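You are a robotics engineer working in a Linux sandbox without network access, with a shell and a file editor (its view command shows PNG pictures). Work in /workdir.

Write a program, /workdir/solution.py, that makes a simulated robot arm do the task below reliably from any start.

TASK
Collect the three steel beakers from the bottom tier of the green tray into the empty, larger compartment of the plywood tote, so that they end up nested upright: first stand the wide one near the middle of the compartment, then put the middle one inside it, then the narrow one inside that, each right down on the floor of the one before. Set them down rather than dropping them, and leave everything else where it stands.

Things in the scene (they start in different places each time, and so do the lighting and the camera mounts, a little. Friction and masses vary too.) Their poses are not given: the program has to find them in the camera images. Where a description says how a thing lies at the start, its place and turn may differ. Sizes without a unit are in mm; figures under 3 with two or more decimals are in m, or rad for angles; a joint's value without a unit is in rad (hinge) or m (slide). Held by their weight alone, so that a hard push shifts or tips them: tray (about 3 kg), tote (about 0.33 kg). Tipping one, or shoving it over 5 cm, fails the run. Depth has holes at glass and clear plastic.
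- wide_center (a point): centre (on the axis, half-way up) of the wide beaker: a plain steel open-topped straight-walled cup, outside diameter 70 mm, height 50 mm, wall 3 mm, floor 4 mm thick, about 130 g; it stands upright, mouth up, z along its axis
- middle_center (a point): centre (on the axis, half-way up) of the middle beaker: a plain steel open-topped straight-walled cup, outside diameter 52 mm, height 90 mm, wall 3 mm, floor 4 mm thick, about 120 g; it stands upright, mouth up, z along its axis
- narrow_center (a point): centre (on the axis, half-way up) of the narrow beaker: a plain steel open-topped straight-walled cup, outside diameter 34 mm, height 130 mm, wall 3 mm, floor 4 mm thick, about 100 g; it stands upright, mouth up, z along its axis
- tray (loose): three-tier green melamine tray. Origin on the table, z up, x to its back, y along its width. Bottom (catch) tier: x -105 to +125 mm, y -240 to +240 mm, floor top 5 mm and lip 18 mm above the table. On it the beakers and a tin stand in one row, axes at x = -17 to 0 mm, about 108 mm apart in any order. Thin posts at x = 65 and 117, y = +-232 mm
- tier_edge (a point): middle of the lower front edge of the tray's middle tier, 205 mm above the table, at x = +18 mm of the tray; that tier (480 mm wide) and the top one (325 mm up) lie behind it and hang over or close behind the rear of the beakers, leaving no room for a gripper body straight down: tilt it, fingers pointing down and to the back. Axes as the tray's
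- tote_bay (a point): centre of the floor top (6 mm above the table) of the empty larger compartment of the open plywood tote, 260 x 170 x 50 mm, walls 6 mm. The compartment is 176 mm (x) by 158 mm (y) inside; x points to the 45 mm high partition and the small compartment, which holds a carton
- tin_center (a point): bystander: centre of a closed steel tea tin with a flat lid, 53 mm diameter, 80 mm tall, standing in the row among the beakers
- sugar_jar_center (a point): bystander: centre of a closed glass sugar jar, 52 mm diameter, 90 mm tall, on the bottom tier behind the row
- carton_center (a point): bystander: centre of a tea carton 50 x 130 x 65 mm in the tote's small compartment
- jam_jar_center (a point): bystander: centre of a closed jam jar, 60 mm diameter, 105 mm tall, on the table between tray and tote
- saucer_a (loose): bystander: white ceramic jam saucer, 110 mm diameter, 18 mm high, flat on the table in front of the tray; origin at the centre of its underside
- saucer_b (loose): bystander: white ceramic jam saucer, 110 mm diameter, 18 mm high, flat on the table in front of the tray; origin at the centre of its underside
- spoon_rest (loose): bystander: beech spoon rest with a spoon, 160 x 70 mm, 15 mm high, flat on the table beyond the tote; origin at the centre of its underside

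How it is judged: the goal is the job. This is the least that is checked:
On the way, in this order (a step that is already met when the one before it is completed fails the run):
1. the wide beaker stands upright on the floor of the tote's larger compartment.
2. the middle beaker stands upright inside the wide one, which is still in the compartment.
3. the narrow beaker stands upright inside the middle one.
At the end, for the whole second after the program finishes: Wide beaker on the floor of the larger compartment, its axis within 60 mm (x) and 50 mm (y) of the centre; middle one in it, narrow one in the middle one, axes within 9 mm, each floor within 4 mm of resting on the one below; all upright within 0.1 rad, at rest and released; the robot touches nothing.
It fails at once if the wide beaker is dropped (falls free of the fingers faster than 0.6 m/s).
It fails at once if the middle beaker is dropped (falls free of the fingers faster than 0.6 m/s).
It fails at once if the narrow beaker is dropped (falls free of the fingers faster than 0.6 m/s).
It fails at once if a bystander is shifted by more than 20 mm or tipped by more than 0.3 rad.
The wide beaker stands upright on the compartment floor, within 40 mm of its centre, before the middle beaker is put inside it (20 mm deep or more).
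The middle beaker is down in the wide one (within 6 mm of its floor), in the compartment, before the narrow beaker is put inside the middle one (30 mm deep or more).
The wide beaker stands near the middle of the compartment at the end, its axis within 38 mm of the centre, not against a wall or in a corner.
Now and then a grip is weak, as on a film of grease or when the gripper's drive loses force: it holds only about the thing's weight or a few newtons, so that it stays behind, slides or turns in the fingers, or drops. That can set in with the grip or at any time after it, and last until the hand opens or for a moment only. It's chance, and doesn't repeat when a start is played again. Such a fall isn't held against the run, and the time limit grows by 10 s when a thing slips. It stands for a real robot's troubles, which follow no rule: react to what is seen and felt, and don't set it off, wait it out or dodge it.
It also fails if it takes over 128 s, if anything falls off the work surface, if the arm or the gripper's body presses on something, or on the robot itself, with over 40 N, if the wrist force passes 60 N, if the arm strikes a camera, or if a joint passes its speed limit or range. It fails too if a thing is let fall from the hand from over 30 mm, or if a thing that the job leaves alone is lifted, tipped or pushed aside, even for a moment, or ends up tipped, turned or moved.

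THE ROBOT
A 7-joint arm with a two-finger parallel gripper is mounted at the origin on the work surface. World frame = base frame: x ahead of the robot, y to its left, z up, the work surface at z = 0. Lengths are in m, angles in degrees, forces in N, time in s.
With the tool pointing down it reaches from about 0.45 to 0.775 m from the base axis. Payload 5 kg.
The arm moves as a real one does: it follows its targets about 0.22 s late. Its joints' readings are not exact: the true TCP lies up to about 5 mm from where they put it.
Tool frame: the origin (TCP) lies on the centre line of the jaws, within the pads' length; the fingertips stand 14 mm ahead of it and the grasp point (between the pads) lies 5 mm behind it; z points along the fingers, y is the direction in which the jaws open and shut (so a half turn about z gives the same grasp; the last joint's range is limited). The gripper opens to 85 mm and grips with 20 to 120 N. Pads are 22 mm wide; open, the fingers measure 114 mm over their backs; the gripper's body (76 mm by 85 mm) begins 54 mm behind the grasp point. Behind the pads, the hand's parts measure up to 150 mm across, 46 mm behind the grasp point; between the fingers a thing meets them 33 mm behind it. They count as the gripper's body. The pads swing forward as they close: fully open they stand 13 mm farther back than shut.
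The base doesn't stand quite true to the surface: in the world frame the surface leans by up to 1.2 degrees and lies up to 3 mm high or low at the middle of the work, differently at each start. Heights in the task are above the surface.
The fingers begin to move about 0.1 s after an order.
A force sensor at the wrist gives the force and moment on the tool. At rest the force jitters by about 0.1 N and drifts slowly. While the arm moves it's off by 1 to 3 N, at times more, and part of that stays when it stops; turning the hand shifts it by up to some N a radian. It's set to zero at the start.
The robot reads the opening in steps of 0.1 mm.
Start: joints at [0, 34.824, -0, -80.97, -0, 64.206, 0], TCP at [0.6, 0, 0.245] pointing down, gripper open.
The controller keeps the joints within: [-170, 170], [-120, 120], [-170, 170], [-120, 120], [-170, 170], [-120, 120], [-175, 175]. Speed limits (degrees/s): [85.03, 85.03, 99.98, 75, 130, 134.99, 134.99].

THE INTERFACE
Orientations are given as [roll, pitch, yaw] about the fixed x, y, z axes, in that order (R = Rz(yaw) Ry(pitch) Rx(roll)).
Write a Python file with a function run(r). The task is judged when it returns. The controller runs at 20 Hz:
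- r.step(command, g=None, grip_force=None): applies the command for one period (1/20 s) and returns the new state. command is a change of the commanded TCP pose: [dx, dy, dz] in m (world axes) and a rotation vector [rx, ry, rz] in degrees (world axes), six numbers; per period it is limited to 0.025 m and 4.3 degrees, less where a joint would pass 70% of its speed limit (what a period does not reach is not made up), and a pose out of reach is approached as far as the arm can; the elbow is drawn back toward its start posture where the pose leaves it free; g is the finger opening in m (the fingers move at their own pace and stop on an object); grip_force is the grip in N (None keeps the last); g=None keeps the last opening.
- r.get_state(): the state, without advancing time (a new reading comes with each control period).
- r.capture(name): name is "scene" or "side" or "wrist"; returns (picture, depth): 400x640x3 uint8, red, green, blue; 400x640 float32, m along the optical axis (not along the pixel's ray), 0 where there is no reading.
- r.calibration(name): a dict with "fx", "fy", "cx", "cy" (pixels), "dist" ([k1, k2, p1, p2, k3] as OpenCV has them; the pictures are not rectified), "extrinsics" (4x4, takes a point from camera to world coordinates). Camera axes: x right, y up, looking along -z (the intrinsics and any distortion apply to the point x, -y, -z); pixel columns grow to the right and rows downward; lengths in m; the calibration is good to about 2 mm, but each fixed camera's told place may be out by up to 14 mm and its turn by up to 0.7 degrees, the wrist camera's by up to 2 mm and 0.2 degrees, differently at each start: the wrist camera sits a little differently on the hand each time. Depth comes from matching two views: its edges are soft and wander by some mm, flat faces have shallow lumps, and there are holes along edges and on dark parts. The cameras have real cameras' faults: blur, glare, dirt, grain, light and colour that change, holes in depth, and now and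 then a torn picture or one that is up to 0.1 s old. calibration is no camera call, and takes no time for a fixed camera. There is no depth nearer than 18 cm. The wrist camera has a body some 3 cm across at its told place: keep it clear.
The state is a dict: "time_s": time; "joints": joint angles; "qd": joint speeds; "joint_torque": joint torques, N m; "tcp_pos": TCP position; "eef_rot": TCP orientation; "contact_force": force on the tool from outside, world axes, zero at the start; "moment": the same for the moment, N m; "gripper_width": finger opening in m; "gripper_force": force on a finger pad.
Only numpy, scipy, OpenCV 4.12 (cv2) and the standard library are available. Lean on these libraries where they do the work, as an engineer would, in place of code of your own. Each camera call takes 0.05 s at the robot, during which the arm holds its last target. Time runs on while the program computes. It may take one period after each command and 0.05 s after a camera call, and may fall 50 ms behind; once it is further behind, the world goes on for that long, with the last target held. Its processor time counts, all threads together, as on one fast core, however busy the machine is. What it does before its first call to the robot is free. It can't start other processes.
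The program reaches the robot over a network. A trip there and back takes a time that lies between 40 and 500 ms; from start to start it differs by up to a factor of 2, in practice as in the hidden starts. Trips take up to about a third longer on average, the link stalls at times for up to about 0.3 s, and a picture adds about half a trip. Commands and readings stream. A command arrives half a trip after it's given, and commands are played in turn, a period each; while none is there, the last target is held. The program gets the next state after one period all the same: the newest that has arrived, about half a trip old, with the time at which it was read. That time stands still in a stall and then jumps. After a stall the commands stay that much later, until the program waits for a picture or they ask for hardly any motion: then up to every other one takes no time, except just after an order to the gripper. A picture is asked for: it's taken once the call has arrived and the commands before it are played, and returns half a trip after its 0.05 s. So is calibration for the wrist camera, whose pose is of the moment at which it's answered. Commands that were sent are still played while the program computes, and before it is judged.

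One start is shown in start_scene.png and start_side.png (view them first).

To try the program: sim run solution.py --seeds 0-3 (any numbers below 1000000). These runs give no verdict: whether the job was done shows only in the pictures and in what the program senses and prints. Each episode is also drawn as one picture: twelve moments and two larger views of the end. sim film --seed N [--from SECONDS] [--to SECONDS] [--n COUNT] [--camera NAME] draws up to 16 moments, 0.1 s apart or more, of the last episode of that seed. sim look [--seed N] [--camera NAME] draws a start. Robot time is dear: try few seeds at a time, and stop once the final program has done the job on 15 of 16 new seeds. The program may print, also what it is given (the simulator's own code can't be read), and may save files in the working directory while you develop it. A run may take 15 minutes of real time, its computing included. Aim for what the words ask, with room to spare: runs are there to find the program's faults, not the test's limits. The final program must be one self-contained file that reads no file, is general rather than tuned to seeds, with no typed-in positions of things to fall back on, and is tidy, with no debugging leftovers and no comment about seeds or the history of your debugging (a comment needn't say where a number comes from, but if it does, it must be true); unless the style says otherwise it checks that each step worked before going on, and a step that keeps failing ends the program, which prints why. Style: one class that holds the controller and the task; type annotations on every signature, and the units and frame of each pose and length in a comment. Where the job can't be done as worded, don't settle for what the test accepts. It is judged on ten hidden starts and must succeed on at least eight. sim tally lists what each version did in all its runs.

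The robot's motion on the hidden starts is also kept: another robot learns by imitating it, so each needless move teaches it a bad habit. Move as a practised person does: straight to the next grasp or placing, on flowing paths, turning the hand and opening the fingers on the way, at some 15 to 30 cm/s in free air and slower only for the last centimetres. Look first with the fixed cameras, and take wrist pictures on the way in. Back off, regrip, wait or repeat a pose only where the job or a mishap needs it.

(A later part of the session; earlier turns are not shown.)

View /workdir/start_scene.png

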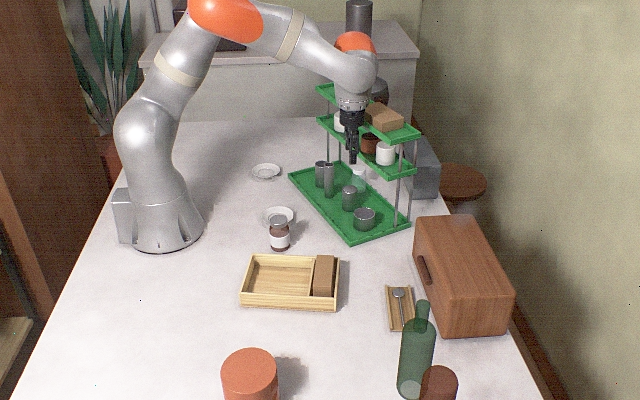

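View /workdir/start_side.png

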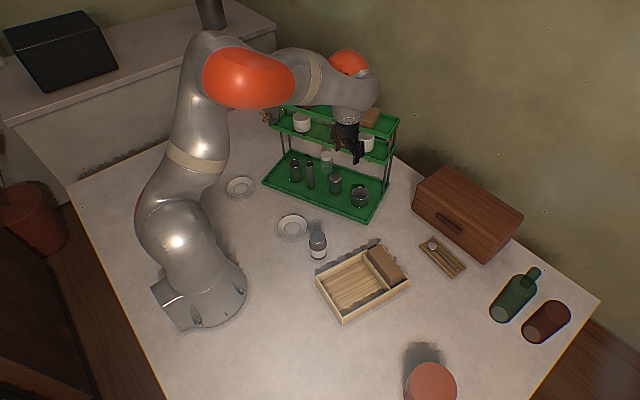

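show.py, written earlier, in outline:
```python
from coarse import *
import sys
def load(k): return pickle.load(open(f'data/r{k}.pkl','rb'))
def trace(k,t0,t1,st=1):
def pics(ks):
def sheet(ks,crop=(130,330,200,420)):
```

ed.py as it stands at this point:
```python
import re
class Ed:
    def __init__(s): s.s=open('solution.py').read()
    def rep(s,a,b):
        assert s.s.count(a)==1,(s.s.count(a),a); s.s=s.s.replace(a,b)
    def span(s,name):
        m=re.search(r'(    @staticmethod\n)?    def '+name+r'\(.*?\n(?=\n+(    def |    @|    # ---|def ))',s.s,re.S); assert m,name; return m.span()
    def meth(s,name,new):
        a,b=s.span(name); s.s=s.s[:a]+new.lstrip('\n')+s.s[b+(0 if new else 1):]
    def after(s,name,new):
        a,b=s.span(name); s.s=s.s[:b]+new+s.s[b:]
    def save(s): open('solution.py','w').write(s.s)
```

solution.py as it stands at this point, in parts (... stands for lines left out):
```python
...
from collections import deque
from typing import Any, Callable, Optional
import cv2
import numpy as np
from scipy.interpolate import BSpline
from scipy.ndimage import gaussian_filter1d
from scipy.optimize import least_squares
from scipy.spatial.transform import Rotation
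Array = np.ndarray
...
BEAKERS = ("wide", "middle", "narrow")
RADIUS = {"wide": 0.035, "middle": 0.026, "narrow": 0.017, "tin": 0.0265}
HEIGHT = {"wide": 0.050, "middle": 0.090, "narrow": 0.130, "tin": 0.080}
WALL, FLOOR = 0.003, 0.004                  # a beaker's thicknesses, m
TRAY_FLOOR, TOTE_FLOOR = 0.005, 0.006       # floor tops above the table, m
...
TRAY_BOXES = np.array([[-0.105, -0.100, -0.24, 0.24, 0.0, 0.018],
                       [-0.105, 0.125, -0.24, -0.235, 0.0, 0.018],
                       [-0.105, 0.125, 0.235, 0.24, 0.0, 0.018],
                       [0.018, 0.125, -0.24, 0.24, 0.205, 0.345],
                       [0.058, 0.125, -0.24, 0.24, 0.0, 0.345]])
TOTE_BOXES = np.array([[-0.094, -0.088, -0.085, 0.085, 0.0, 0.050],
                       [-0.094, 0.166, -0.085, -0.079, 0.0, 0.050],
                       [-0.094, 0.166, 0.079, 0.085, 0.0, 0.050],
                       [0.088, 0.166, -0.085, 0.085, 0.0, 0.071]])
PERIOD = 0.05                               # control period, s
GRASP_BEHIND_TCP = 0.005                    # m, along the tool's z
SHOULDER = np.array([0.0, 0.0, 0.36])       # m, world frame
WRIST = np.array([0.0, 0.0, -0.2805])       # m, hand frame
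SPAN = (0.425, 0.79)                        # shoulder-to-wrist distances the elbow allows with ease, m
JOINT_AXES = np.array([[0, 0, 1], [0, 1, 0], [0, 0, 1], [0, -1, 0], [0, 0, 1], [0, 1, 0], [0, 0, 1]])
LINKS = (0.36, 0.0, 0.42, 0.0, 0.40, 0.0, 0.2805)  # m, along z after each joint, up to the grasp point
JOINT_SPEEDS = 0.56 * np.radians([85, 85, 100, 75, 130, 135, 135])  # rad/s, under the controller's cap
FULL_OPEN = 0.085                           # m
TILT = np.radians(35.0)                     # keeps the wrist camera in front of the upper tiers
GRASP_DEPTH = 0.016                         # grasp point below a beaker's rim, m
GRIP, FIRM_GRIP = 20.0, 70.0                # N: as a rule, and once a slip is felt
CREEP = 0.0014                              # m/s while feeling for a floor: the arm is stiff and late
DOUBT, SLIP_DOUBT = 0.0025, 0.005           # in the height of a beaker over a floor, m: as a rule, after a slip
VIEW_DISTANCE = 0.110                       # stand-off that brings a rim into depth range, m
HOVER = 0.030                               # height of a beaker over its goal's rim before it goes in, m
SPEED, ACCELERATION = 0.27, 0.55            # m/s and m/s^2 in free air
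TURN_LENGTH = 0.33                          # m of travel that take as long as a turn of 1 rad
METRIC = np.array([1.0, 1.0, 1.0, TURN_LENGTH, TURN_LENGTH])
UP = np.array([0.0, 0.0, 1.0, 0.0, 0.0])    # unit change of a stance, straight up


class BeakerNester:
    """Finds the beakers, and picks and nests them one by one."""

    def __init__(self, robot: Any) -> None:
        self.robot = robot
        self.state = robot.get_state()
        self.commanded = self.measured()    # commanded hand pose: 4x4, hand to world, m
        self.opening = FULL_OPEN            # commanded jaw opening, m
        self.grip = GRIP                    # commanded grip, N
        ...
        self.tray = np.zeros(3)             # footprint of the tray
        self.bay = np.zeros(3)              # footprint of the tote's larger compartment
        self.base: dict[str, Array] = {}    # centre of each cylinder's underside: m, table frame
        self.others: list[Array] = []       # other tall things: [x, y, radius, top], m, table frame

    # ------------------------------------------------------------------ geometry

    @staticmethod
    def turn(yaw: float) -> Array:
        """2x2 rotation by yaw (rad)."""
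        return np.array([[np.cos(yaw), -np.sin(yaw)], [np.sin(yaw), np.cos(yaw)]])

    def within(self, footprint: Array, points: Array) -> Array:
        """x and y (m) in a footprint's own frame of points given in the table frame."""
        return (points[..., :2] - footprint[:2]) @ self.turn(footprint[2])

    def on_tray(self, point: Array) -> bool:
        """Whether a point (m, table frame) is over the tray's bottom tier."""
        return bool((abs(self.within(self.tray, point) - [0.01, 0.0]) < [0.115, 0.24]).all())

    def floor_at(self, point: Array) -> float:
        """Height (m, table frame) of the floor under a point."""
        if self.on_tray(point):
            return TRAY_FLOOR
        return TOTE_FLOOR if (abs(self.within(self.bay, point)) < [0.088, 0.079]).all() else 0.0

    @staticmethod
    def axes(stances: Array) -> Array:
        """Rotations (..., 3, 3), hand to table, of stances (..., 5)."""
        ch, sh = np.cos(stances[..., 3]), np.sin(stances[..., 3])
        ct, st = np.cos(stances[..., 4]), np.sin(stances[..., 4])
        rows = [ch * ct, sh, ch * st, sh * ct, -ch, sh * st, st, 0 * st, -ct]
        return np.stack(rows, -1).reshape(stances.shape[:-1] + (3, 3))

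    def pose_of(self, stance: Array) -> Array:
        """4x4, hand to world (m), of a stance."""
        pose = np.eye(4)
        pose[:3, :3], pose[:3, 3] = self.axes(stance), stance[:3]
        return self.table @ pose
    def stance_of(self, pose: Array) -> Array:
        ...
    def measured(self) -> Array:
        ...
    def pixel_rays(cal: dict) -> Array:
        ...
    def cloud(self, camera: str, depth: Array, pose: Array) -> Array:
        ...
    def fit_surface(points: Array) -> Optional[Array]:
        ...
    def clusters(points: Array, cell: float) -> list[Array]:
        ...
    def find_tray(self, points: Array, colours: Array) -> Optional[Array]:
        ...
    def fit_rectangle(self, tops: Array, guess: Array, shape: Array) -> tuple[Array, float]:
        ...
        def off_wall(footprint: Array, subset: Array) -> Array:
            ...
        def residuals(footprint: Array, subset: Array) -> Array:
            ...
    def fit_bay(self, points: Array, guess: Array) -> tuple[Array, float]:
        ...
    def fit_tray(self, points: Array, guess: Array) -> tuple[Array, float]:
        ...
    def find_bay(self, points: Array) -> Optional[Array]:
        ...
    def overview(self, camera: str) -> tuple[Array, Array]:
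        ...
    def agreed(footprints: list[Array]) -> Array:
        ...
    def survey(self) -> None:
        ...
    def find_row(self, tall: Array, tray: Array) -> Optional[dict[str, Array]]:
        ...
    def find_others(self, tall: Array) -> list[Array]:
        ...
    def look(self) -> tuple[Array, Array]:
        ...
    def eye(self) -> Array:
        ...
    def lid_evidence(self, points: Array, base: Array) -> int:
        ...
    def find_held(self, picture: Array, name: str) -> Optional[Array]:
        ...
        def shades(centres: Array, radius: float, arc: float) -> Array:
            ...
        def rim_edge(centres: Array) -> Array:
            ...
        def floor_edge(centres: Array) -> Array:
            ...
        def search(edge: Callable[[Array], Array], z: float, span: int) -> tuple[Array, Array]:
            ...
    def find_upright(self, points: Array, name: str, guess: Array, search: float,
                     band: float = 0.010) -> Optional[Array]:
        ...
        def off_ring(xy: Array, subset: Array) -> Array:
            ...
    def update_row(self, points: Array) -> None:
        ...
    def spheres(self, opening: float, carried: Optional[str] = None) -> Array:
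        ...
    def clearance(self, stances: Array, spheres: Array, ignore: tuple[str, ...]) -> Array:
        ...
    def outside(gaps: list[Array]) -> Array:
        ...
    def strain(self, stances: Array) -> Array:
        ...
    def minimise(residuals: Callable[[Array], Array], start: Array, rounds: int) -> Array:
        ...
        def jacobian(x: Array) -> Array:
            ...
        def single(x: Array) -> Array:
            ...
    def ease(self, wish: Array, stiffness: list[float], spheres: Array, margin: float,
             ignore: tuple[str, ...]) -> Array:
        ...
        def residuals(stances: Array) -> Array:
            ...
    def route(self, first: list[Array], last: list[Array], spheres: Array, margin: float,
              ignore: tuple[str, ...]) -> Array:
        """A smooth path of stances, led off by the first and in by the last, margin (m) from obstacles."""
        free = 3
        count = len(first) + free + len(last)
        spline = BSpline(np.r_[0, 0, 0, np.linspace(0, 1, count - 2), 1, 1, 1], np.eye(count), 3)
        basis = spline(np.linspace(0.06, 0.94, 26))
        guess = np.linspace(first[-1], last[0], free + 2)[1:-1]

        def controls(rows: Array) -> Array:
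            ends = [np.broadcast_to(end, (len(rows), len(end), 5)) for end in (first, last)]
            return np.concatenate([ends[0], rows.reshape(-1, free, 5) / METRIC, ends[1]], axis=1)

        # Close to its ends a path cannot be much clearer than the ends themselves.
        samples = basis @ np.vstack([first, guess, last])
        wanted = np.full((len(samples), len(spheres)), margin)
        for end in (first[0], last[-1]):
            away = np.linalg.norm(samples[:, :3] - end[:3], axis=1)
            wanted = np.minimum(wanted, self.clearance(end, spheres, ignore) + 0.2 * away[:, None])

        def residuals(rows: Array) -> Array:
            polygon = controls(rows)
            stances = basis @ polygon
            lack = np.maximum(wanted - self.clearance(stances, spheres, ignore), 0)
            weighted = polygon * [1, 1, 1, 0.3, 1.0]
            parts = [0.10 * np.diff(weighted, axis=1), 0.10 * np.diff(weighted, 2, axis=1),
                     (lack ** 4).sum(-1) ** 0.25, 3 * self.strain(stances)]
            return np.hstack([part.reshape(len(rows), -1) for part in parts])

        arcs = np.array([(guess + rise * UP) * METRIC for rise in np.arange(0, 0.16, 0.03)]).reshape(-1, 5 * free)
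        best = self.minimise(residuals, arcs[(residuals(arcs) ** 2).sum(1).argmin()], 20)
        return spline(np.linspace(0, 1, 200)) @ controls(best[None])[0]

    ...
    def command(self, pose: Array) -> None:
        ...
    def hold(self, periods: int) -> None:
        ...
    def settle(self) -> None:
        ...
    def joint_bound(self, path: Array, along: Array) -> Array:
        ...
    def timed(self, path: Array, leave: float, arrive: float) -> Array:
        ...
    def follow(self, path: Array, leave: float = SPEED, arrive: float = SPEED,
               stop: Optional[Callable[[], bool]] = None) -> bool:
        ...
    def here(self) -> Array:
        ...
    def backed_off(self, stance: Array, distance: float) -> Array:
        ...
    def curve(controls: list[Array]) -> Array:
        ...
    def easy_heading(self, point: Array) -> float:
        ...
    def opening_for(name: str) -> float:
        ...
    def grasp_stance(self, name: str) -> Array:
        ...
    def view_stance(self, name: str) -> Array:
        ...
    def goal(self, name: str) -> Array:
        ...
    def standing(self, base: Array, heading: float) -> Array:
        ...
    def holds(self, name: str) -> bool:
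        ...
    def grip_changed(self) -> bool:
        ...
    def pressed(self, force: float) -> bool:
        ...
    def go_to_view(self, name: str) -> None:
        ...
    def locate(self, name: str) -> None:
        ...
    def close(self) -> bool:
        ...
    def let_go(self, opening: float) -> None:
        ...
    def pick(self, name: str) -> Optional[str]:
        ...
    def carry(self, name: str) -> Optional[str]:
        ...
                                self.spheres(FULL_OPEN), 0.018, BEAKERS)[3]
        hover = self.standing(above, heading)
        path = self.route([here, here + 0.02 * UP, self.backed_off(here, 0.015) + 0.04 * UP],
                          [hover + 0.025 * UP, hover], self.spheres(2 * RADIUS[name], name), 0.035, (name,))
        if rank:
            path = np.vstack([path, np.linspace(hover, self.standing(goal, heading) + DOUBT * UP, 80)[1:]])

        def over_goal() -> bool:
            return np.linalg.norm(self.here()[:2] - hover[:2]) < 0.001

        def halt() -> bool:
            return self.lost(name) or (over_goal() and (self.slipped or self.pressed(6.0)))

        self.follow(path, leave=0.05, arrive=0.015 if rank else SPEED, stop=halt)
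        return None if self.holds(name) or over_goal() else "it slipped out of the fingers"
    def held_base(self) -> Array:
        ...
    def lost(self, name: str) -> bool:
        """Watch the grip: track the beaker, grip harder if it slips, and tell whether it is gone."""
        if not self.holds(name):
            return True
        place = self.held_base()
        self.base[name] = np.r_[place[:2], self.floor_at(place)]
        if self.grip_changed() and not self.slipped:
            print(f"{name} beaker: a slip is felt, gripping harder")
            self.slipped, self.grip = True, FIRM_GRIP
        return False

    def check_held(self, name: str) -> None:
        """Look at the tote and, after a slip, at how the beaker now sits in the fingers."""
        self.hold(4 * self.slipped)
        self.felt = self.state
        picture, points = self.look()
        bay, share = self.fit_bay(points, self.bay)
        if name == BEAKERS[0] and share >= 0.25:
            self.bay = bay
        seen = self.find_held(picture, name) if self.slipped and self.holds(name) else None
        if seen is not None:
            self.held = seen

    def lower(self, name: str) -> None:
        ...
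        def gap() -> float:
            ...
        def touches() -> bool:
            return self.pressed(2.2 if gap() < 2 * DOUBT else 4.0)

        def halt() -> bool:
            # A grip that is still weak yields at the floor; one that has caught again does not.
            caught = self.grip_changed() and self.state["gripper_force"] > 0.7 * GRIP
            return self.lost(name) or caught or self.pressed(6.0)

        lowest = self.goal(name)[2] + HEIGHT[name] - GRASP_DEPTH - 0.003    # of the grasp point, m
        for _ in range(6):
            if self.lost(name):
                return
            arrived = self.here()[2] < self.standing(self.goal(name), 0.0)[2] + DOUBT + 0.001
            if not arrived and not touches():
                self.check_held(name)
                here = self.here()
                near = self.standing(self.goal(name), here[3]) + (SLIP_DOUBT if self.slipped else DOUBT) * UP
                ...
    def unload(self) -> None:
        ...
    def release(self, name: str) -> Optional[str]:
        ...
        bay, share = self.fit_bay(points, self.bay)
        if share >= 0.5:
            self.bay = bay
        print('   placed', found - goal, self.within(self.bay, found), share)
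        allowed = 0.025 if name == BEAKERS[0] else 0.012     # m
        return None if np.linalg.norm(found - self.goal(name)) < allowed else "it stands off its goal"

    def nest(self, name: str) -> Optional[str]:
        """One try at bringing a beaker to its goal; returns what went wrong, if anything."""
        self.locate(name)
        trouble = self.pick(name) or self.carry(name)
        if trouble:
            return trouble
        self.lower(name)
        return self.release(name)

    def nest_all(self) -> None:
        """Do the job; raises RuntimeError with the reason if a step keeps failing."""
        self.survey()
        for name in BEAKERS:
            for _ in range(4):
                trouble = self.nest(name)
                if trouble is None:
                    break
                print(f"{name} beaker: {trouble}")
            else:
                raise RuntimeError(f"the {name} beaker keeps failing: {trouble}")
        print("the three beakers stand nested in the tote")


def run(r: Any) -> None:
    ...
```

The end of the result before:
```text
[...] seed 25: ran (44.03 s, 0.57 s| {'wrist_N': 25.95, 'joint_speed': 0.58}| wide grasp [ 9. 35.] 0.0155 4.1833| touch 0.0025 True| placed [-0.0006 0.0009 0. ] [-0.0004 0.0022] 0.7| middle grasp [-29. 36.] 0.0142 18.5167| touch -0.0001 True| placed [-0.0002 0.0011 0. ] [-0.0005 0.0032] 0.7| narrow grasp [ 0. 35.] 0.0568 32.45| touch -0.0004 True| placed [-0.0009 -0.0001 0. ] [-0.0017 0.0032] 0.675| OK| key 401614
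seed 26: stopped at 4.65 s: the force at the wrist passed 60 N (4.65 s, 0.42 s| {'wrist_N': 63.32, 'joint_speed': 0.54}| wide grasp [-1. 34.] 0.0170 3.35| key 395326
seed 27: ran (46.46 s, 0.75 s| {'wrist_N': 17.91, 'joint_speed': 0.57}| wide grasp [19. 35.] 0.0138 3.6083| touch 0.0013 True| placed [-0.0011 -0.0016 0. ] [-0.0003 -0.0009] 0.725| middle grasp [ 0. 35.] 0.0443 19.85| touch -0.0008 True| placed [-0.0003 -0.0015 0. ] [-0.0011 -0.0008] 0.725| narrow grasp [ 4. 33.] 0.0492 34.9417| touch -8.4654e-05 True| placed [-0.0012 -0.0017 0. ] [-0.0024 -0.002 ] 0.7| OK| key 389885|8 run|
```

```bash
cd /workdir; grep -A8 '^seed 26:' o.txt; grep -A4 '^seed 23:' o.txt;grep 'seed 26 drawn' o.txt; python3 -c "
from show import *
pics([395326]);a=cv2.imread('a.png');d=load(395326);cv2.imwrite('a.png',np.vstack([a,np.hstack([d['pics'][i][1][0][...,::-1] for i in (0,1)])]));trace(395326,4.3,5)
for k in (379183,398061,382659): grips(k)" | cut -c1-420; cp $(grep 'seed 26 drawn' o.txt | awk '{print $NF}') b.png
```

View /workdir/a.png

View /workdir/b.png

```text
seed 26: stopped at 4.65 s: the force at the wrist passed 60 N (4.65 s, 0.42 s of it while the program computed)
  peaks (forces smoothed over 0.04 s; joint_speed as a share of its limit): {'wrist_N': 63.32, 'joint_speed': 0.54}
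  printed:
       row 0.75 {'narrow': array([-17., 188.]), 'middle': array([-41., -26.]), 'tin': array([-0., 54.]), 'wide': array([ -29., -166.])}
       rim wide 1.0 446 -0.0006369799902710416 0
    wide grasp [-1. 34.] 0.01705289046992049 3.35
    key 395326
seed 27: ran (46.46 s, 0.75 s of it while the program computed)
  peaks (forces smoothed over 0.04 s; joint_speed as a share of its limit): {'wrist_N': 17.91, 'joint_speed': 0.57}
seed 23: ran (52.04 s, 0.68 s of it while the program computed)
  peaks (forces smoothed over 0.04 s; joint_speed as a share of its limit): {'wrist_N': 28.05, 'joint_speed': 0.61}
  printed:
       row 0.55 {'narrow': array([  -8., -155.]), 'middle': array([ -1., -61.]), 'tin': array([-22., 151.]), 'wide': array([13., 29.])}
       rim wide 1.0 511 -0.0006559314374414496 0
seed 26 drawn, picture: /workdir/pics/film_50_26.png
395326 2.9833 3.35 37
54 4.33 [596.  -36.5  33. ] [558.6 -31.6  99.6] [   7.   35.   -9. -116.   -2.    2.   13.] [-0.2  0.1  1. ] [ 0.1   0.49 -0.01] 85.0 84.9 0.0
55 4.38 [598.4 -37.7  32.1] [562.6 -31.7  89.8] [   7.   37.   -9. -116.   -2.    1.   14.] [-0.1 -0.1  1.7] [ 0.11  0.5  -0.01] 85.0 84.9 0.0
56 4.44 [598.9 -39.2  33.2] [567.7 -32.   78.4] [   7.   39.   -9. -115.   -2.   -1.   14.] [ 0.  -0.7 -0.1] [ 0.12  0.52 -0.  ] 85.0 84.9 0.0
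57 4.48 [597.4 -40.5  35.8] [571.4 -32.3  70.5] [   7.   40.   -9. -115.   -2.   -2.   14.] [ 0.2 -0.  -1.2] [ 0.12  0.51 -0.  ] 85.0 84.9 0.0
58 4.55 [594.5 -41.7  39.2] [577.4 -33.   59.2] [   7.   42.  -10. -114.   -1.   -4.   14.] [ 0.3  0.2 -0.1] [0.12 0.53 0.  ] 85.0 84.9 0.0
379183 6.2s z35 w69.1 f19.7 F14 | 6.3s z35 w69.1 f20.2 F18 | 6.7s z36 w69.0 f22.6 F-0 | 14.3s z45 w69.0 f23.1 F1 | 14.5s z44 w69.0 f23.7 F8 | 14.8s z45 w69.0 f23.2 F3
379183 23.4s z74 w53.7 f0.0 F0 | 23.4s z74 w52.3 f20.5 F7 | 24.1s z74 w52.3 f21.1 F-2 | 31.9s z88 w52.3 f21.6 F6 | 32.2s z88 w52.3 f22.2 F15
379183 39.4s z119 w34.1 f14.4 F3 | 39.4s z119 w34.0 f22.0 F5 | 39.6s z119 w32.4 f11.4 F1 | 39.6s z119 w32.5 f3.9 F0 | 39.7s z119 w32.5 f2.5 F-0 | 40.2s z128 w32.5 f2.0 F-1 | 40.4s z150 w30.0 f72.3 F-2 | 54.4s z157 w30.0 f73.0 F5 | 54.6s z156 w30.0 f73.5 F10
398061 5.7s z34 w68.7 f22.7 F8 | 6.4s z34 w68.7 f22.2 F2 | 6.5s z34 w68.6 f22.8 F-2 | 8.6s z116 w68.2 f31.7 F-1 | 8.8s z116 w67.3 f85.5 F-1 | 15.2s z43 w67.3 f86.0 F4 | 15.4s z42 w67.3 f86.6 F9 | 15.6s z43 w68.7 f11.9 F-1
398061 22.4s z73 w50.3 f22.2 F4 | 22.7s z73 w50.3 f22.7 F10 | 23.0s z73 w50.3 f22.0 F2 | 29.0s z81 w50.3 f22.7 F9
398061 35.5s z113 w33.6 f22.5 F7 | 35.7s z113 w32.3 f16.2 F0 | 35.8s z113 w32.5 f3.2 F0 | 35.8s z113 w32.5 f2.6 F-0 | 36.3s z122 w32.5 f2.0 F-1 | 36.4s z130 w31.0 f74.1 F-1 | 47.0s z138 w31.0 f74.6 F2 | 47.2s z138 w31.0 f75.3 F9
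382659 5.7s z43 w70.5 f4.9 F4 | 5.7s z43 w70.1 f20.3 F12 | 6.2s z43 w70.1 f21.7 F5 | 6.2s z43 w69.9 f23.2 F-3 | 6.6s z67 w69.8 f17.5 F-2 | 6.6s z74 w68.4 f18.8 F-2 | 6.7s z83 w68.4 f9.0 F-2
382659 10.1s z43 w68.5 f23.3 F12 | 10.6s z43 w68.5 f22.1 F4 | 10.6s z43 w68.4 f23.0 F-2 | 18.1s z33 w68.4 f23.6 F4 | 18.2s z33 w68.4 f24.3 F11 | 18.4s z33 w69.0 f1.9 F-1
382659 25.8s z82 w52.5 f0.2 F0 | 25.8s z82 w50.3 f22.4 F7 | 26.3s z82 w50.3 f21.6 F-1 | 32.6s z76 w50.3 f22.2 F5 | 32.8s z76 w50.3 f22.8 F11 | 32.9s z76 w50.8 f0.4 F-0
382659 41.4s z125 w32.5 f24.5 F4
```

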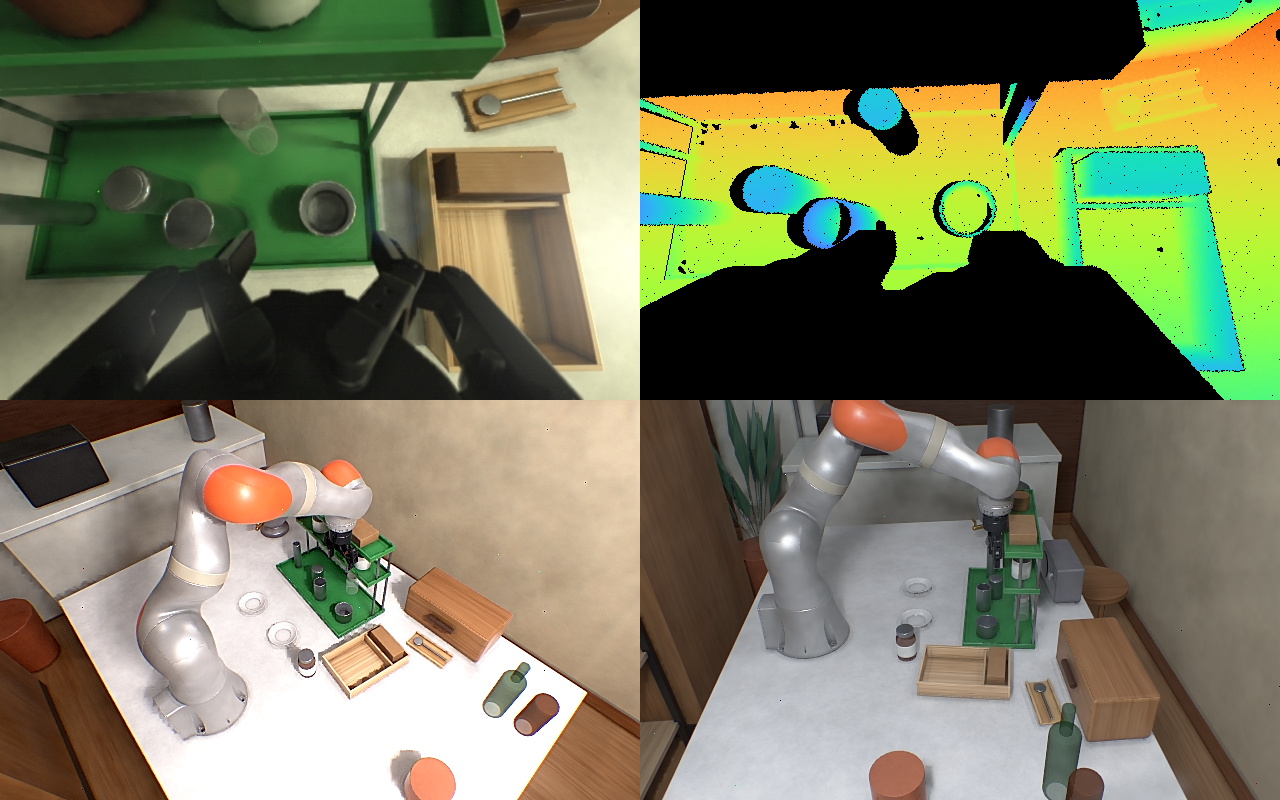

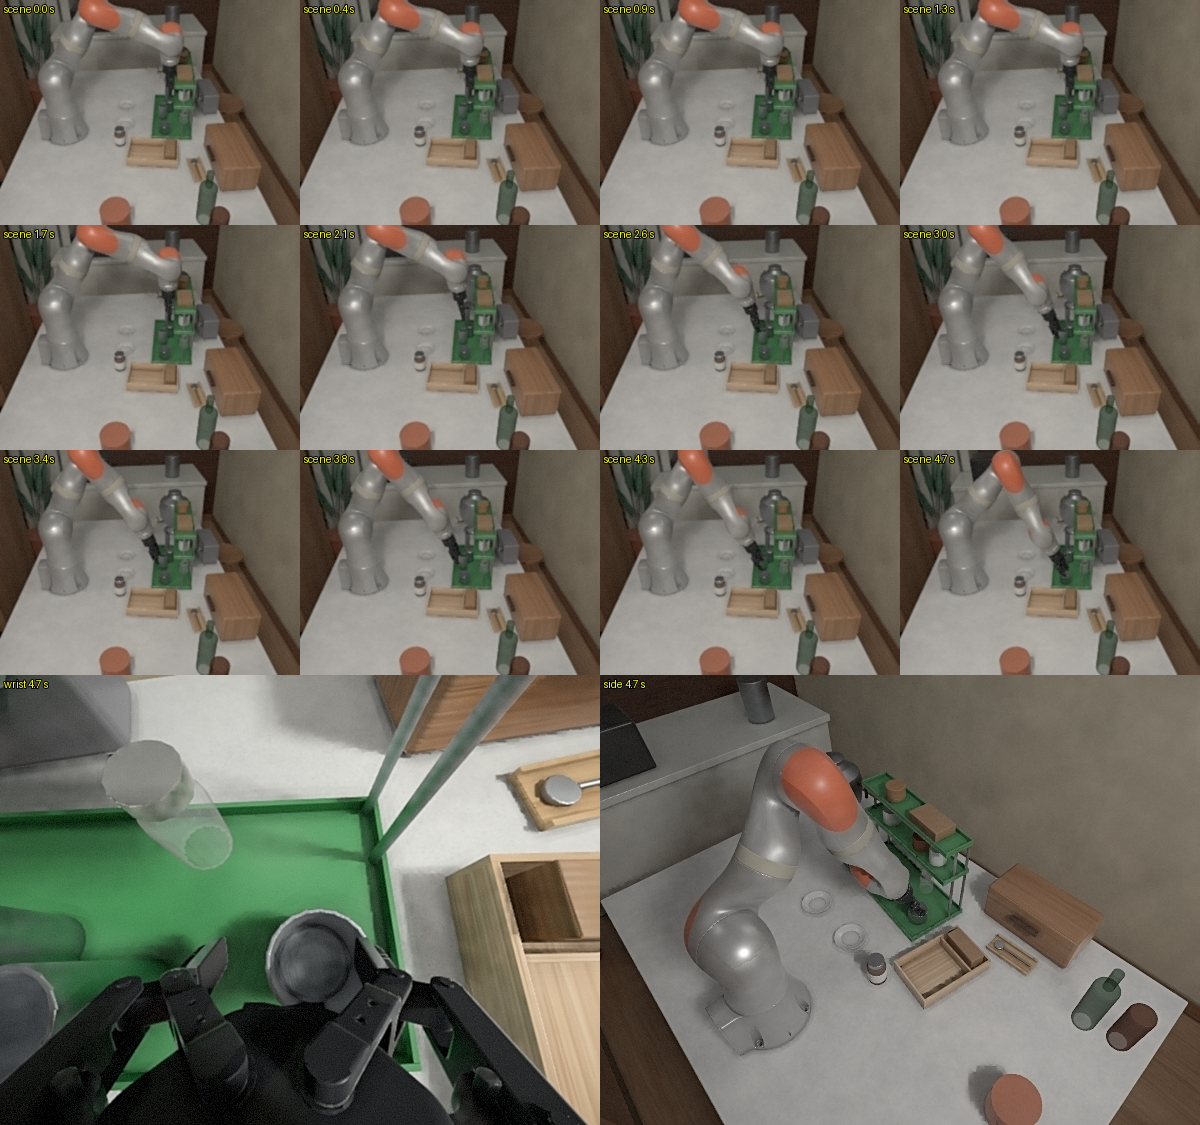

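```bash
cd /workdir; python3 - <<'E'
from ed import *
e=Ed()
e.meth('curve','''
    @staticmethod
    def curve(controls: Any, samples: int = 100) -> Array:
        """Points of the clamped B-spline, at most cubic, with these control points (rows)."""
        degree = min(3, len(controls) - 1)
        knots = np.pad(np.linspace(0, 1, len(controls) - degree + 1), degree, "edge")
        return BSpline(knots, np.array(controls), degree)(np.linspace(0, 1, samples))
''')
e.rep('''        spline = BSpline(np.r_[0, 0, 0, np.linspace(0, 1, count - 2), 1, 1, 1], np.eye(count), 3)
        basis = spline(np.linspace(0.06, 0.94, 26))
''','''        basis = self.curve(np.eye(count), 34)[2:-2]
''')
e.rep("return spline(np.linspace(0, 1, 200)) @ controls(best[None])[0]","return self.curve(controls(best[None])[0], 200)")
e.meth('pick','''
    def approach(self, name: str) -> None:
        """Bring the open fingers round a beaker: lined up early, then along the clearest straight line."""
        here, grasp = self.here(), self.grasp_stance(name)
        self.opening = self.opening_for(name)
        hand = self.spheres(self.opening)
        back = np.r_[-self.turn(grasp[3])[:, 0], 0, 0, 0]
        height = max(here[2] - grasp[2], 0.08)
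        direct = np.clip((here - grasp) @ back / height, 0.0, 0.7)
        slopes = np.r_[direct, np.linspace(0.0, 0.7, 8)]
        paths = np.array([self.curve([here] + [grasp + share * height * (UP + slope * back)
                                               for share in (0.75, 0.5, 0.25, 0.0)]) for slope in slopes])
        room = np.minimum(self.clearance(paths, hand, (name,)).min((1, 2)), 0.015) - self.strain(paths).max(1)
        print(name, 'grasp', np.degrees(grasp[3:] - [self.tray[2], 0]).round(), room.max(), self.state['time_s'])
        self.follow(paths[(room - 0.005 * abs(slopes - direct)).argmax()], arrive=0.04)
        self.hold(1)

    def take(self, name: str) -> Optional[str]:
        """Grip the beaker between the fingers. Like the other steps, returns what went wrong, if anything."""
        firm = self.close()
        if not self.holds(name):
            return "the fingers did not close on it"
        if not firm:
            return WEAK_GRIP
        upright = np.eye(4)
        upright[:2, :2], upright[:3, 3] = self.turn(self.here()[3]), self.base[name]
        self.held = np.linalg.inv(self.measured()) @ self.table @ upright
        self.felt, self.slipped = self.state, False
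        return None
''')
e.rep('''

class Beaker''','''WEAK_GRIP = "the grip is too weak to lift it"


class Beaker''')
e.rep('''            return self.lost(name) or (over_goal() and (self.slipped or self.pressed(6.0)))

        self.follow(path, leave=0.05, arrive=0.015 if rank else SPEED, stop=halt)
''','''            return (self.lost(name) or (self.slipped and (unlifted() or over_goal()))
                    or (over_goal() and self.pressed(6.0)))

        self.follow(path, leave=0.03, arrive=0.015 if rank else SPEED, stop=halt)
        if unlifted():
            return WEAK_GRIP
''')
e.rep('''        def over_goal()''','''        def unlifted() -> bool:
            return np.linalg.norm(self.here()[:3] - here[:3]) < 0.008

        def over_goal()''')
e.meth('nest','''
    def nest(self, name: str) -> Optional[str]:
        """One try at bringing a beaker to its goal."""
        self.locate(name)
        self.approach(name)
        grasp, table = self.commanded, self.table
        trouble = self.take(name) or self.carry(name)
        if trouble == WEAK_GRIP:
            print(f"{name} beaker: {trouble}, gripping anew")
            self.opening, self.grip, self.table = self.opening_for(name), GRIP, table
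            self.command(grasp)
            self.hold(11)
            trouble = self.take(name) or self.carry(name)
        if trouble:
            return trouble
        self.lower(name)
        return self.release(name)
''')
e.rep('''        self.hold(4 * self.slipped)
        self.felt = self.state
        picture, points = self.look()
''','''        self.hold(4 if self.slipped else 1)
        picture, points = self.look()
        gone = self.lost(name)
        self.felt = self.state
''')
e.rep("if self.slipped and self.holds(name) else","if self.slipped and not gone else")
e.rep('a slip is felt, gripping harder','a slip is felt')
e.rep("DOUBT, SLIP_DOUBT = 0.0025, 0.005           # in the height of a beaker over a floor, m: as a rule, after a slip",
"# How far over a floor the creep begins, m: as a rule, at the first sight of the tote, after a slip.\nDOUBT, FIRST_DOUBT, SLIP_DOUBT = 0.0016, 0.003, 0.005")
e.rep("(SLIP_DOUBT if self.slipped else DOUBT)","(SLIP_DOUBT if self.slipped else FIRST_DOUBT)")
e.rep("gap() < 2 * DOUBT","gap() < SLIP_DOUBT")
e.save()
E
cat > plan_t.py <<'E'
from show import *
import solution as S, io, contextlib, copy
from scipy.spatial.transform import Rotation as Ro
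class Rp:
    def __init__(s,d): s.d=d; s.i=0; s.st=d['s0']
    def get_state(s): return s.st
    def calibration(s,n): return s.d['cal'][n]
    def capture(s,n):
        while s.d['pics'][s.i][0]!=n: s.i+=1
        p=s.d['pics'][s.i]; s.i+=1; s.st=p[3]; return p[1]
def scene(f):
    d=pickle.load(open(f,'rb')); b=S.BeakerNester(Rp(d)); b.survey(); b.hold=lambda n:None; c0=b.commanded
    b.state=[p[3] for p in d['pics'] if p[0]=='wrist'][0]; b.commanded=b.measured()
    _,p=b.look(); b.update_row(p); b.commanded=c0
    u=b.within(b.tray,p); m=(abs(p[:,2]-.095)<.004)&(u[:,0]>.04)&(u[:,0]<.125)&(abs(u[:,1])<.21)
    return b,(np.percentile(u[m,0],1) if m.sum()>20 else np.nan)
if __name__=='__main__':
  for f in sorted(glob.glob('data/r*.pkl')):
    out=[]
    with contextlib.redirect_stdout(io.StringIO()):
        b,jar=scene(f); b.measured=lambda:b.commanded; b.close=lambda:True; b.holds=lambda n:True; b.state=dict(b.state,gripper_force=0)
        def follow(path,**k): follow.p=path; b.commanded=b.pose_of(path[-1]); return True
        b.follow=follow
        def rep(t,sp,ig):
            p=follow.p[:200];L=np.linalg.norm(np.diff(p[:,:2],axis=0),axis=1).sum()-np.linalg.norm(p[-1,:2]-p[0,:2]);c=b.clearance(p,sp,ig)
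            ex=abs(np.diff(p[:,3:],axis=0)).sum(0)-abs(p[-1,3:]-p[0,3:])
            out.append('%s c%2.0f/%2.0f s%1.0f x%3.0f h%2.0f t%2.0f'%(t,c[20 if t=='V' else 0:,:15].min()*1e3,c[:,0].min()*1e3,b.strain(p).max()*1e3,L*1e3,*np.degrees(ex)))
        for n in S.BEAKERS:
            b.go_to_view(n); rep('V',b.spheres(.085),())
            b.approach(n); out.append('A c%2.0f s%1.0f'%(b.clearance(follow.p,b.spheres(b.opening),(n,)).min()*1e3,b.strain(follow.p).max()*1e3))
            b.take(n); b.carry(n); rep('C',b.spheres(2*S.RADIUS[n],n),(n,))
            b.base[n]=b.goal(n); h=b.standing(b.base[n],b.here()[3]); b.commanded=b.pose_of(b.ease(b.backed_off(h,.11),[.3,.3,3,.03,.05],b.spheres(.085),.03,S.BEAKERS))
    print(f[6:12],'j%.0f'%(jar*1e3),'|'.join(out))
    if '395326' in f: print(np.array(b.others),b.bay,b.tray)
E
OMP_NUM_THREADS=1 python3 plan_t.py
```

```text
364269 j63 V c13/ 6 s0 x 25 h 0 t 0|A c16 s0|C c19/51 s1 x 23 h 8 t 4|V c38/63 s1 x 33 h 0 t 0|A c16 s0|C c20/49 s0 x 10 h 0 t 3|V c71/74 s0 x 12 h 4 t 0|A c50 s0|C c46/50 s1 x 11 h 0 t 1
366761 j66 V c42/36 s0 x 38 h 0 t 0|A c16 s0|C c20/26 s0 x  5 h 0 t 1|V c74/103 s0 x 11 h 0 t 1|A c45 s0|C c53/53 s0 x  1 h 0 t 0|V c78/94 s0 x 32 h 0 t 3|A c44 s0|C c44/44 s0 x  8 h 0 t 1
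372815 j66 V c65/26 s0 x 63 h 0 t-0|A c16 s0|C c20/45 s0 x  0 h 0 t 0|V c53/82 s0 x 17 h-0 t 0|A c14 s0|C c23/35 s0 x  5 h 0 t 1|V c65/77 s1 x 16 h 6 t 0|A c26 s0|C c26/26 s0 x  3 h 0 t 1
375992 j62 V c17/ 5 s0 x 31 h-0 t 0|A c 9 s0|C c 6/ 6 s1 x 48 h 0 t 5|V c48/65 s0 x 36 h 0 t 2|A c16 s0|C c16/16 s0 x 17 h 0 t 6|V c60/70 s1 x 25 h-0 t 1|A c22 s0|C c22/22 s0 x  2 h 0 t 3
377213 j66 V c32/10 s0 x 31 h 0 t 0|A c16 s0|C c19/38 s0 x  2 h 0 t 1|V c65/85 s0 x 10 h 0 t 0|A c34 s0|C c44/53 s0 x  1 h 0 t 0|V c77/98 s0 x 17 h-0 t 3|A c52 s0|C c52/52 s0 x  1 h 0 t 1
377835 j64 V c10/ 3 s0 x 27 h 0 t 0|A c18 s6|C c23/31 s4 x 20 h-0 t 3|V c42/42 s1 x 49 h-0 t 2|A c13 s0|C c20/32 s0 x 18 h-0 t 3|V c39/59 s1 x 32 h 3 t 1|A c24 s0|C c24/24 s0 x 10 h 0 t 3
379183 j63 V c14/ 7 s0 x 26 h 0 t 0|A c15 s0|C c19/46 s0 x  9 h 0 t 4|V c52/72 s0 x 37 h 0 t 4|A c36 s0|C c36/36 s0 x 12 h 0 t 4|V c73/79 s0 x  6 h-0 t 0|A c52 s0|C c54/54 s2 x  8 h 0 t 1
379725 j67 V c24/ 8 s1 x 24 h 0 t 0|A c-2 s0|C c 2/55 s2 x 58 h17 t15|V c52/68 s1 x 59 h 6 t 0|A c56 s1|C c44/49 s2 x 23 h 0 t 5|V c54/68 s1 x 42 h 0 t 2|A c16 s0|C c16/16 s1 x 14 h 0 t 8
381888 j66 V c58/22 s0 x 34 h 0 t-0|A c 8 s0|C c12/52 s1 x 24 h15 t 5|V c39/93 s1 x 28 h 8 t 0|A c16 s0|C c21/50 s0 x  8 h 0 t 5|V c76/102 s0 x  5 h 0 t 0|A c51 s0|C c51/51 s0 x  1 h 0 t 0
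382659 j62 V c28/ 5 s0 x 30 h 0 t 0|A c23 s0|C c23/47 s0 x 12 h-0 t 4|V c66/66 s1 x 24 h 0 t 1|A c26 s0|C c26/26 s0 x  4 h-0 t 2|V c67/79 s0 x 43 h 0 t 4|A c28 s0|C c28/28 s0 x 14 h-0 t 4
388473 j62 V c12/ 7 s0 x 17 h 0 t-0|A c15 s0|C c18/33 s0 x  4 h 2 t 1|V c40/47 s1 x 33 h 5 t 0|A c15 s2|C c24/31 s3 x 19 h 4 t 5|V c39/55 s1 x 41 h 1 t 2|A c39 s0|C c36/39 s0 x 12 h-0 t 1
389885 j62 V c 9/ 3 s0 x 27 h-0 t 0|A c14 s0|C c20/43 s1 x 14 h-0 t 6|V c48/52 s1 x 51 h 0 t 0|A c44 s0|C c44/44 s0 x 18 h 0 t 4|V c72/76 s0 x 10 h 0 t 0|A c50 s0|C c52/52 s1 x  9 h 0 t 1
392040 j64 V c56/20 s0 x 40 h 0 t-0|A c16 s0|C c20/34 s0 x 16 h 0 t 3|V c60/83 s1 x 73 h 0 t 3|A c42 s0|C c42/42 s0 x 29 h-0 t 3|V c65/76 s0 x  4 h 0 t 0|A c25 s0|C c25/25 s0 x  0 h 0 t 0
393928 j63 V c16/ 6 s0 x 29 h-0 t 0|A c16 s0|C c19/30 s1 x 25 h14 t 4|V c38/56 s1 x 56 h 0 t 2|A c15 s0|C c19/54 s0 x 11 h 2 t 3|V c71/76 s1 x 25 h 0 t 0|A c52 s0|C c51/52 s1 x 10 h 0 t 1
394663 j62 V c13/ 8 s0 x 24 h 0 t-0|A c16 s0|C c20/28 s0 x  3 h-0 t 0|V c40/46 s1 x 20 h 0 t 0|A c13 s0|C c17/22 s1 x  3 h 6 t 6|V c44/48 s1 x 50 h 5 t 2|A c42 s0|C c35/42 s0 x 12 h 0 t 3
395326 j65 V c16/11 s0 x 21 h 0 t 0|A c17 s9|C c23/26 s7 x 12 h 0 t 9|V c39/39 s1 x 40 h 0 t 0|A c17 s0|C c26/46 s0 x  9 h-0 t 7|V c39/69 s1 x 20 h-0 t 4|A c31 s0|C c31/31 s0 x  6 h 0 t 2
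[[ 0.303 -0.654  0.066  0.113]
 [ 0.309 -0.135  0.038  0.107]
 [ 0.767 -0.211  0.021  0.145]
 [ 0.297 -0.656  0.067  0.112]
 [ 0.305 -0.13   0.045  0.107]
 [ 0.758 -0.228  0.036  0.149]] [ 0.445 -0.238 -0.163] [ 0.622  0.111 -0.141]
397072 j66 V c12/ 7 s0 x 22 h 0 t 0|A c16 s1|C c19/40 s1 x 24 h 3 t 5|V c51/63 s0 x 14 h 2 t 0|A c48 s4|C c33/33 s4 x 26 h 5 t 2|V c40/52 s1 x 58 h 1 t 0|A c27 s0|C c33/59 s0 x 14 h 0 t 2
397955 j64 V c38/12 s0 x 37 h 0 t 0|A c23 s0|C c23/48 s0 x  9 h 0 t 3|V c71/93 s0 x  0 h-0 t 0|A c19 s0|C c29/43 s0 x  0 h 0 t 0|V c63/63 s1 x 33 h 0 t 0|A c38 s0|C c38/38 s1 x 14 h-0 t 2
398061 j65 V c57/22 s0 x 50 h 0 t 0|A c23 s0|C c23/35 s0 x  0 h 0 t 0|V c39/84 s0 x 17 h 1 t 1|A c18 s0|C c26/48 s0 x  2 h 0 t 2|V c79/98 s0 x  7 h 0 t 0|A c47 s0|C c47/47 s0 x  1 h 0 t 0
398573 j62 V c17/11 s0 x  7 h 0 t 0|A c17 s3|C c20/40 s2 x 18 h 0 t 2|V c60/61 s1 x 21 h 0 t 0|A c29 s0|C c36/36 s0 x  9 h-0 t 2|V c54/67 s0 x 38 h 0 t 3|A c25 s0|C c30/30 s0 x  3 h 0 t 2
399096 j62 V c33/11 s0 x 31 h 0 t 0|A c16 s0|C c19/53 s1 x 47 h12 t 4|V c41/90 s1 x 35 h11 t 1|A c13 s0|C c22/50 s0 x  9 h 7 t 1|V c76/98 s0 x 57 h 3 t 3|A c60 s0|C c60/60 s0 x 14 h 0 t 2
399936 j62 V c68/29 s0 x 50 h 0 t 0|A c15 s0|C c21/47 s0 x  0 h-0 t 0|V c72/84 s0 x  6 h 0 t 0|A c34 s0|C c34/34 s0 x  1 h-0 t 0|V c78/99 s1 x 16 h 0 t 0|A c40 s0|C c49/49 s0 x  1 h 0 t 1
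401614 j64 V c47/15 s0 x 40 h 0 t 0|A c16 s0|C c19/26 s0 x  4 h 0 t 1|V c39/77 s0 x 18 h 0 t 1|A c15 s0|C c19/32 s0 x 22 h 0 t 2|V c72/105 s0 x  1 h 0 t 0|A c55 s0|C c55/55 s0 x  1 h 0 t 0
404447 j64 V c59/25 s0 x 44 h 0 t 0|A c13 s0|C c19/39 s0 x  0 h 0 t 0|V c64/67 s0 x  0 h 0 t 0|A c17 s0|C c17/17 s0 x  0 h 0 t 0|V c59/64 s1 x 13 h 0 t 0|A c25 s0|C c25/25 s0 x  3 h 0 t 1
409062 j64 V c13/ 9 s0 x 22 h 0 t-0|A c16 s0|C c20/36 s0 x  1 h 0 t 0|V c37/43 s1 x 29 h 8 t 0|A c26 s2|C c18/18 s5 x 52 h 0 t 9|V c74/90 s0 x  7 h 0 t 0|A c53 s0|C c58/58 s1 x  4 h-0 t 1
411300 j64 V c14/ 9 s0 x 23 h 0 t 0|A c15 s0|C c19/49 s1 x 14 h 4 t 8|V c50/50 s0 x  3 h 0 t 0|A c36 s2|C c30/30 s4 x  8 h 0 t 3|V c39/51 s0 x  9 h-0 t 2|A c65 s0|C c39/65 s0 x  1 h-0 t 0
413867 j64 V c38/25 s1 x 31 h 0 t 0|A c14 s0|C c18/26 s1 x 39 h 4 t 8|V c40/84 s0 x  0 h 0 t 0|A c34 s0|C c34/34 s0 x  1 h 0 t 0|V c64/70 s1 x 26 h 0 t 0|A c29 s0|C c29/29 s0 x  3 h 0 t 1
426434 j65 V c37/12 s0 x 27 h 0 t 0|A c14 s0|C c18/22 s1 x 28 h 0 t 5|V c67/71 s0 x  6 h 0 t 0|A c21 s0|C c21/21 s0 x  1 h-0 t 0|V c71/71 s1 x 22 h 0 t 0|A c24 s0|C c30/46 s1 x  9 h-0 t 1
```

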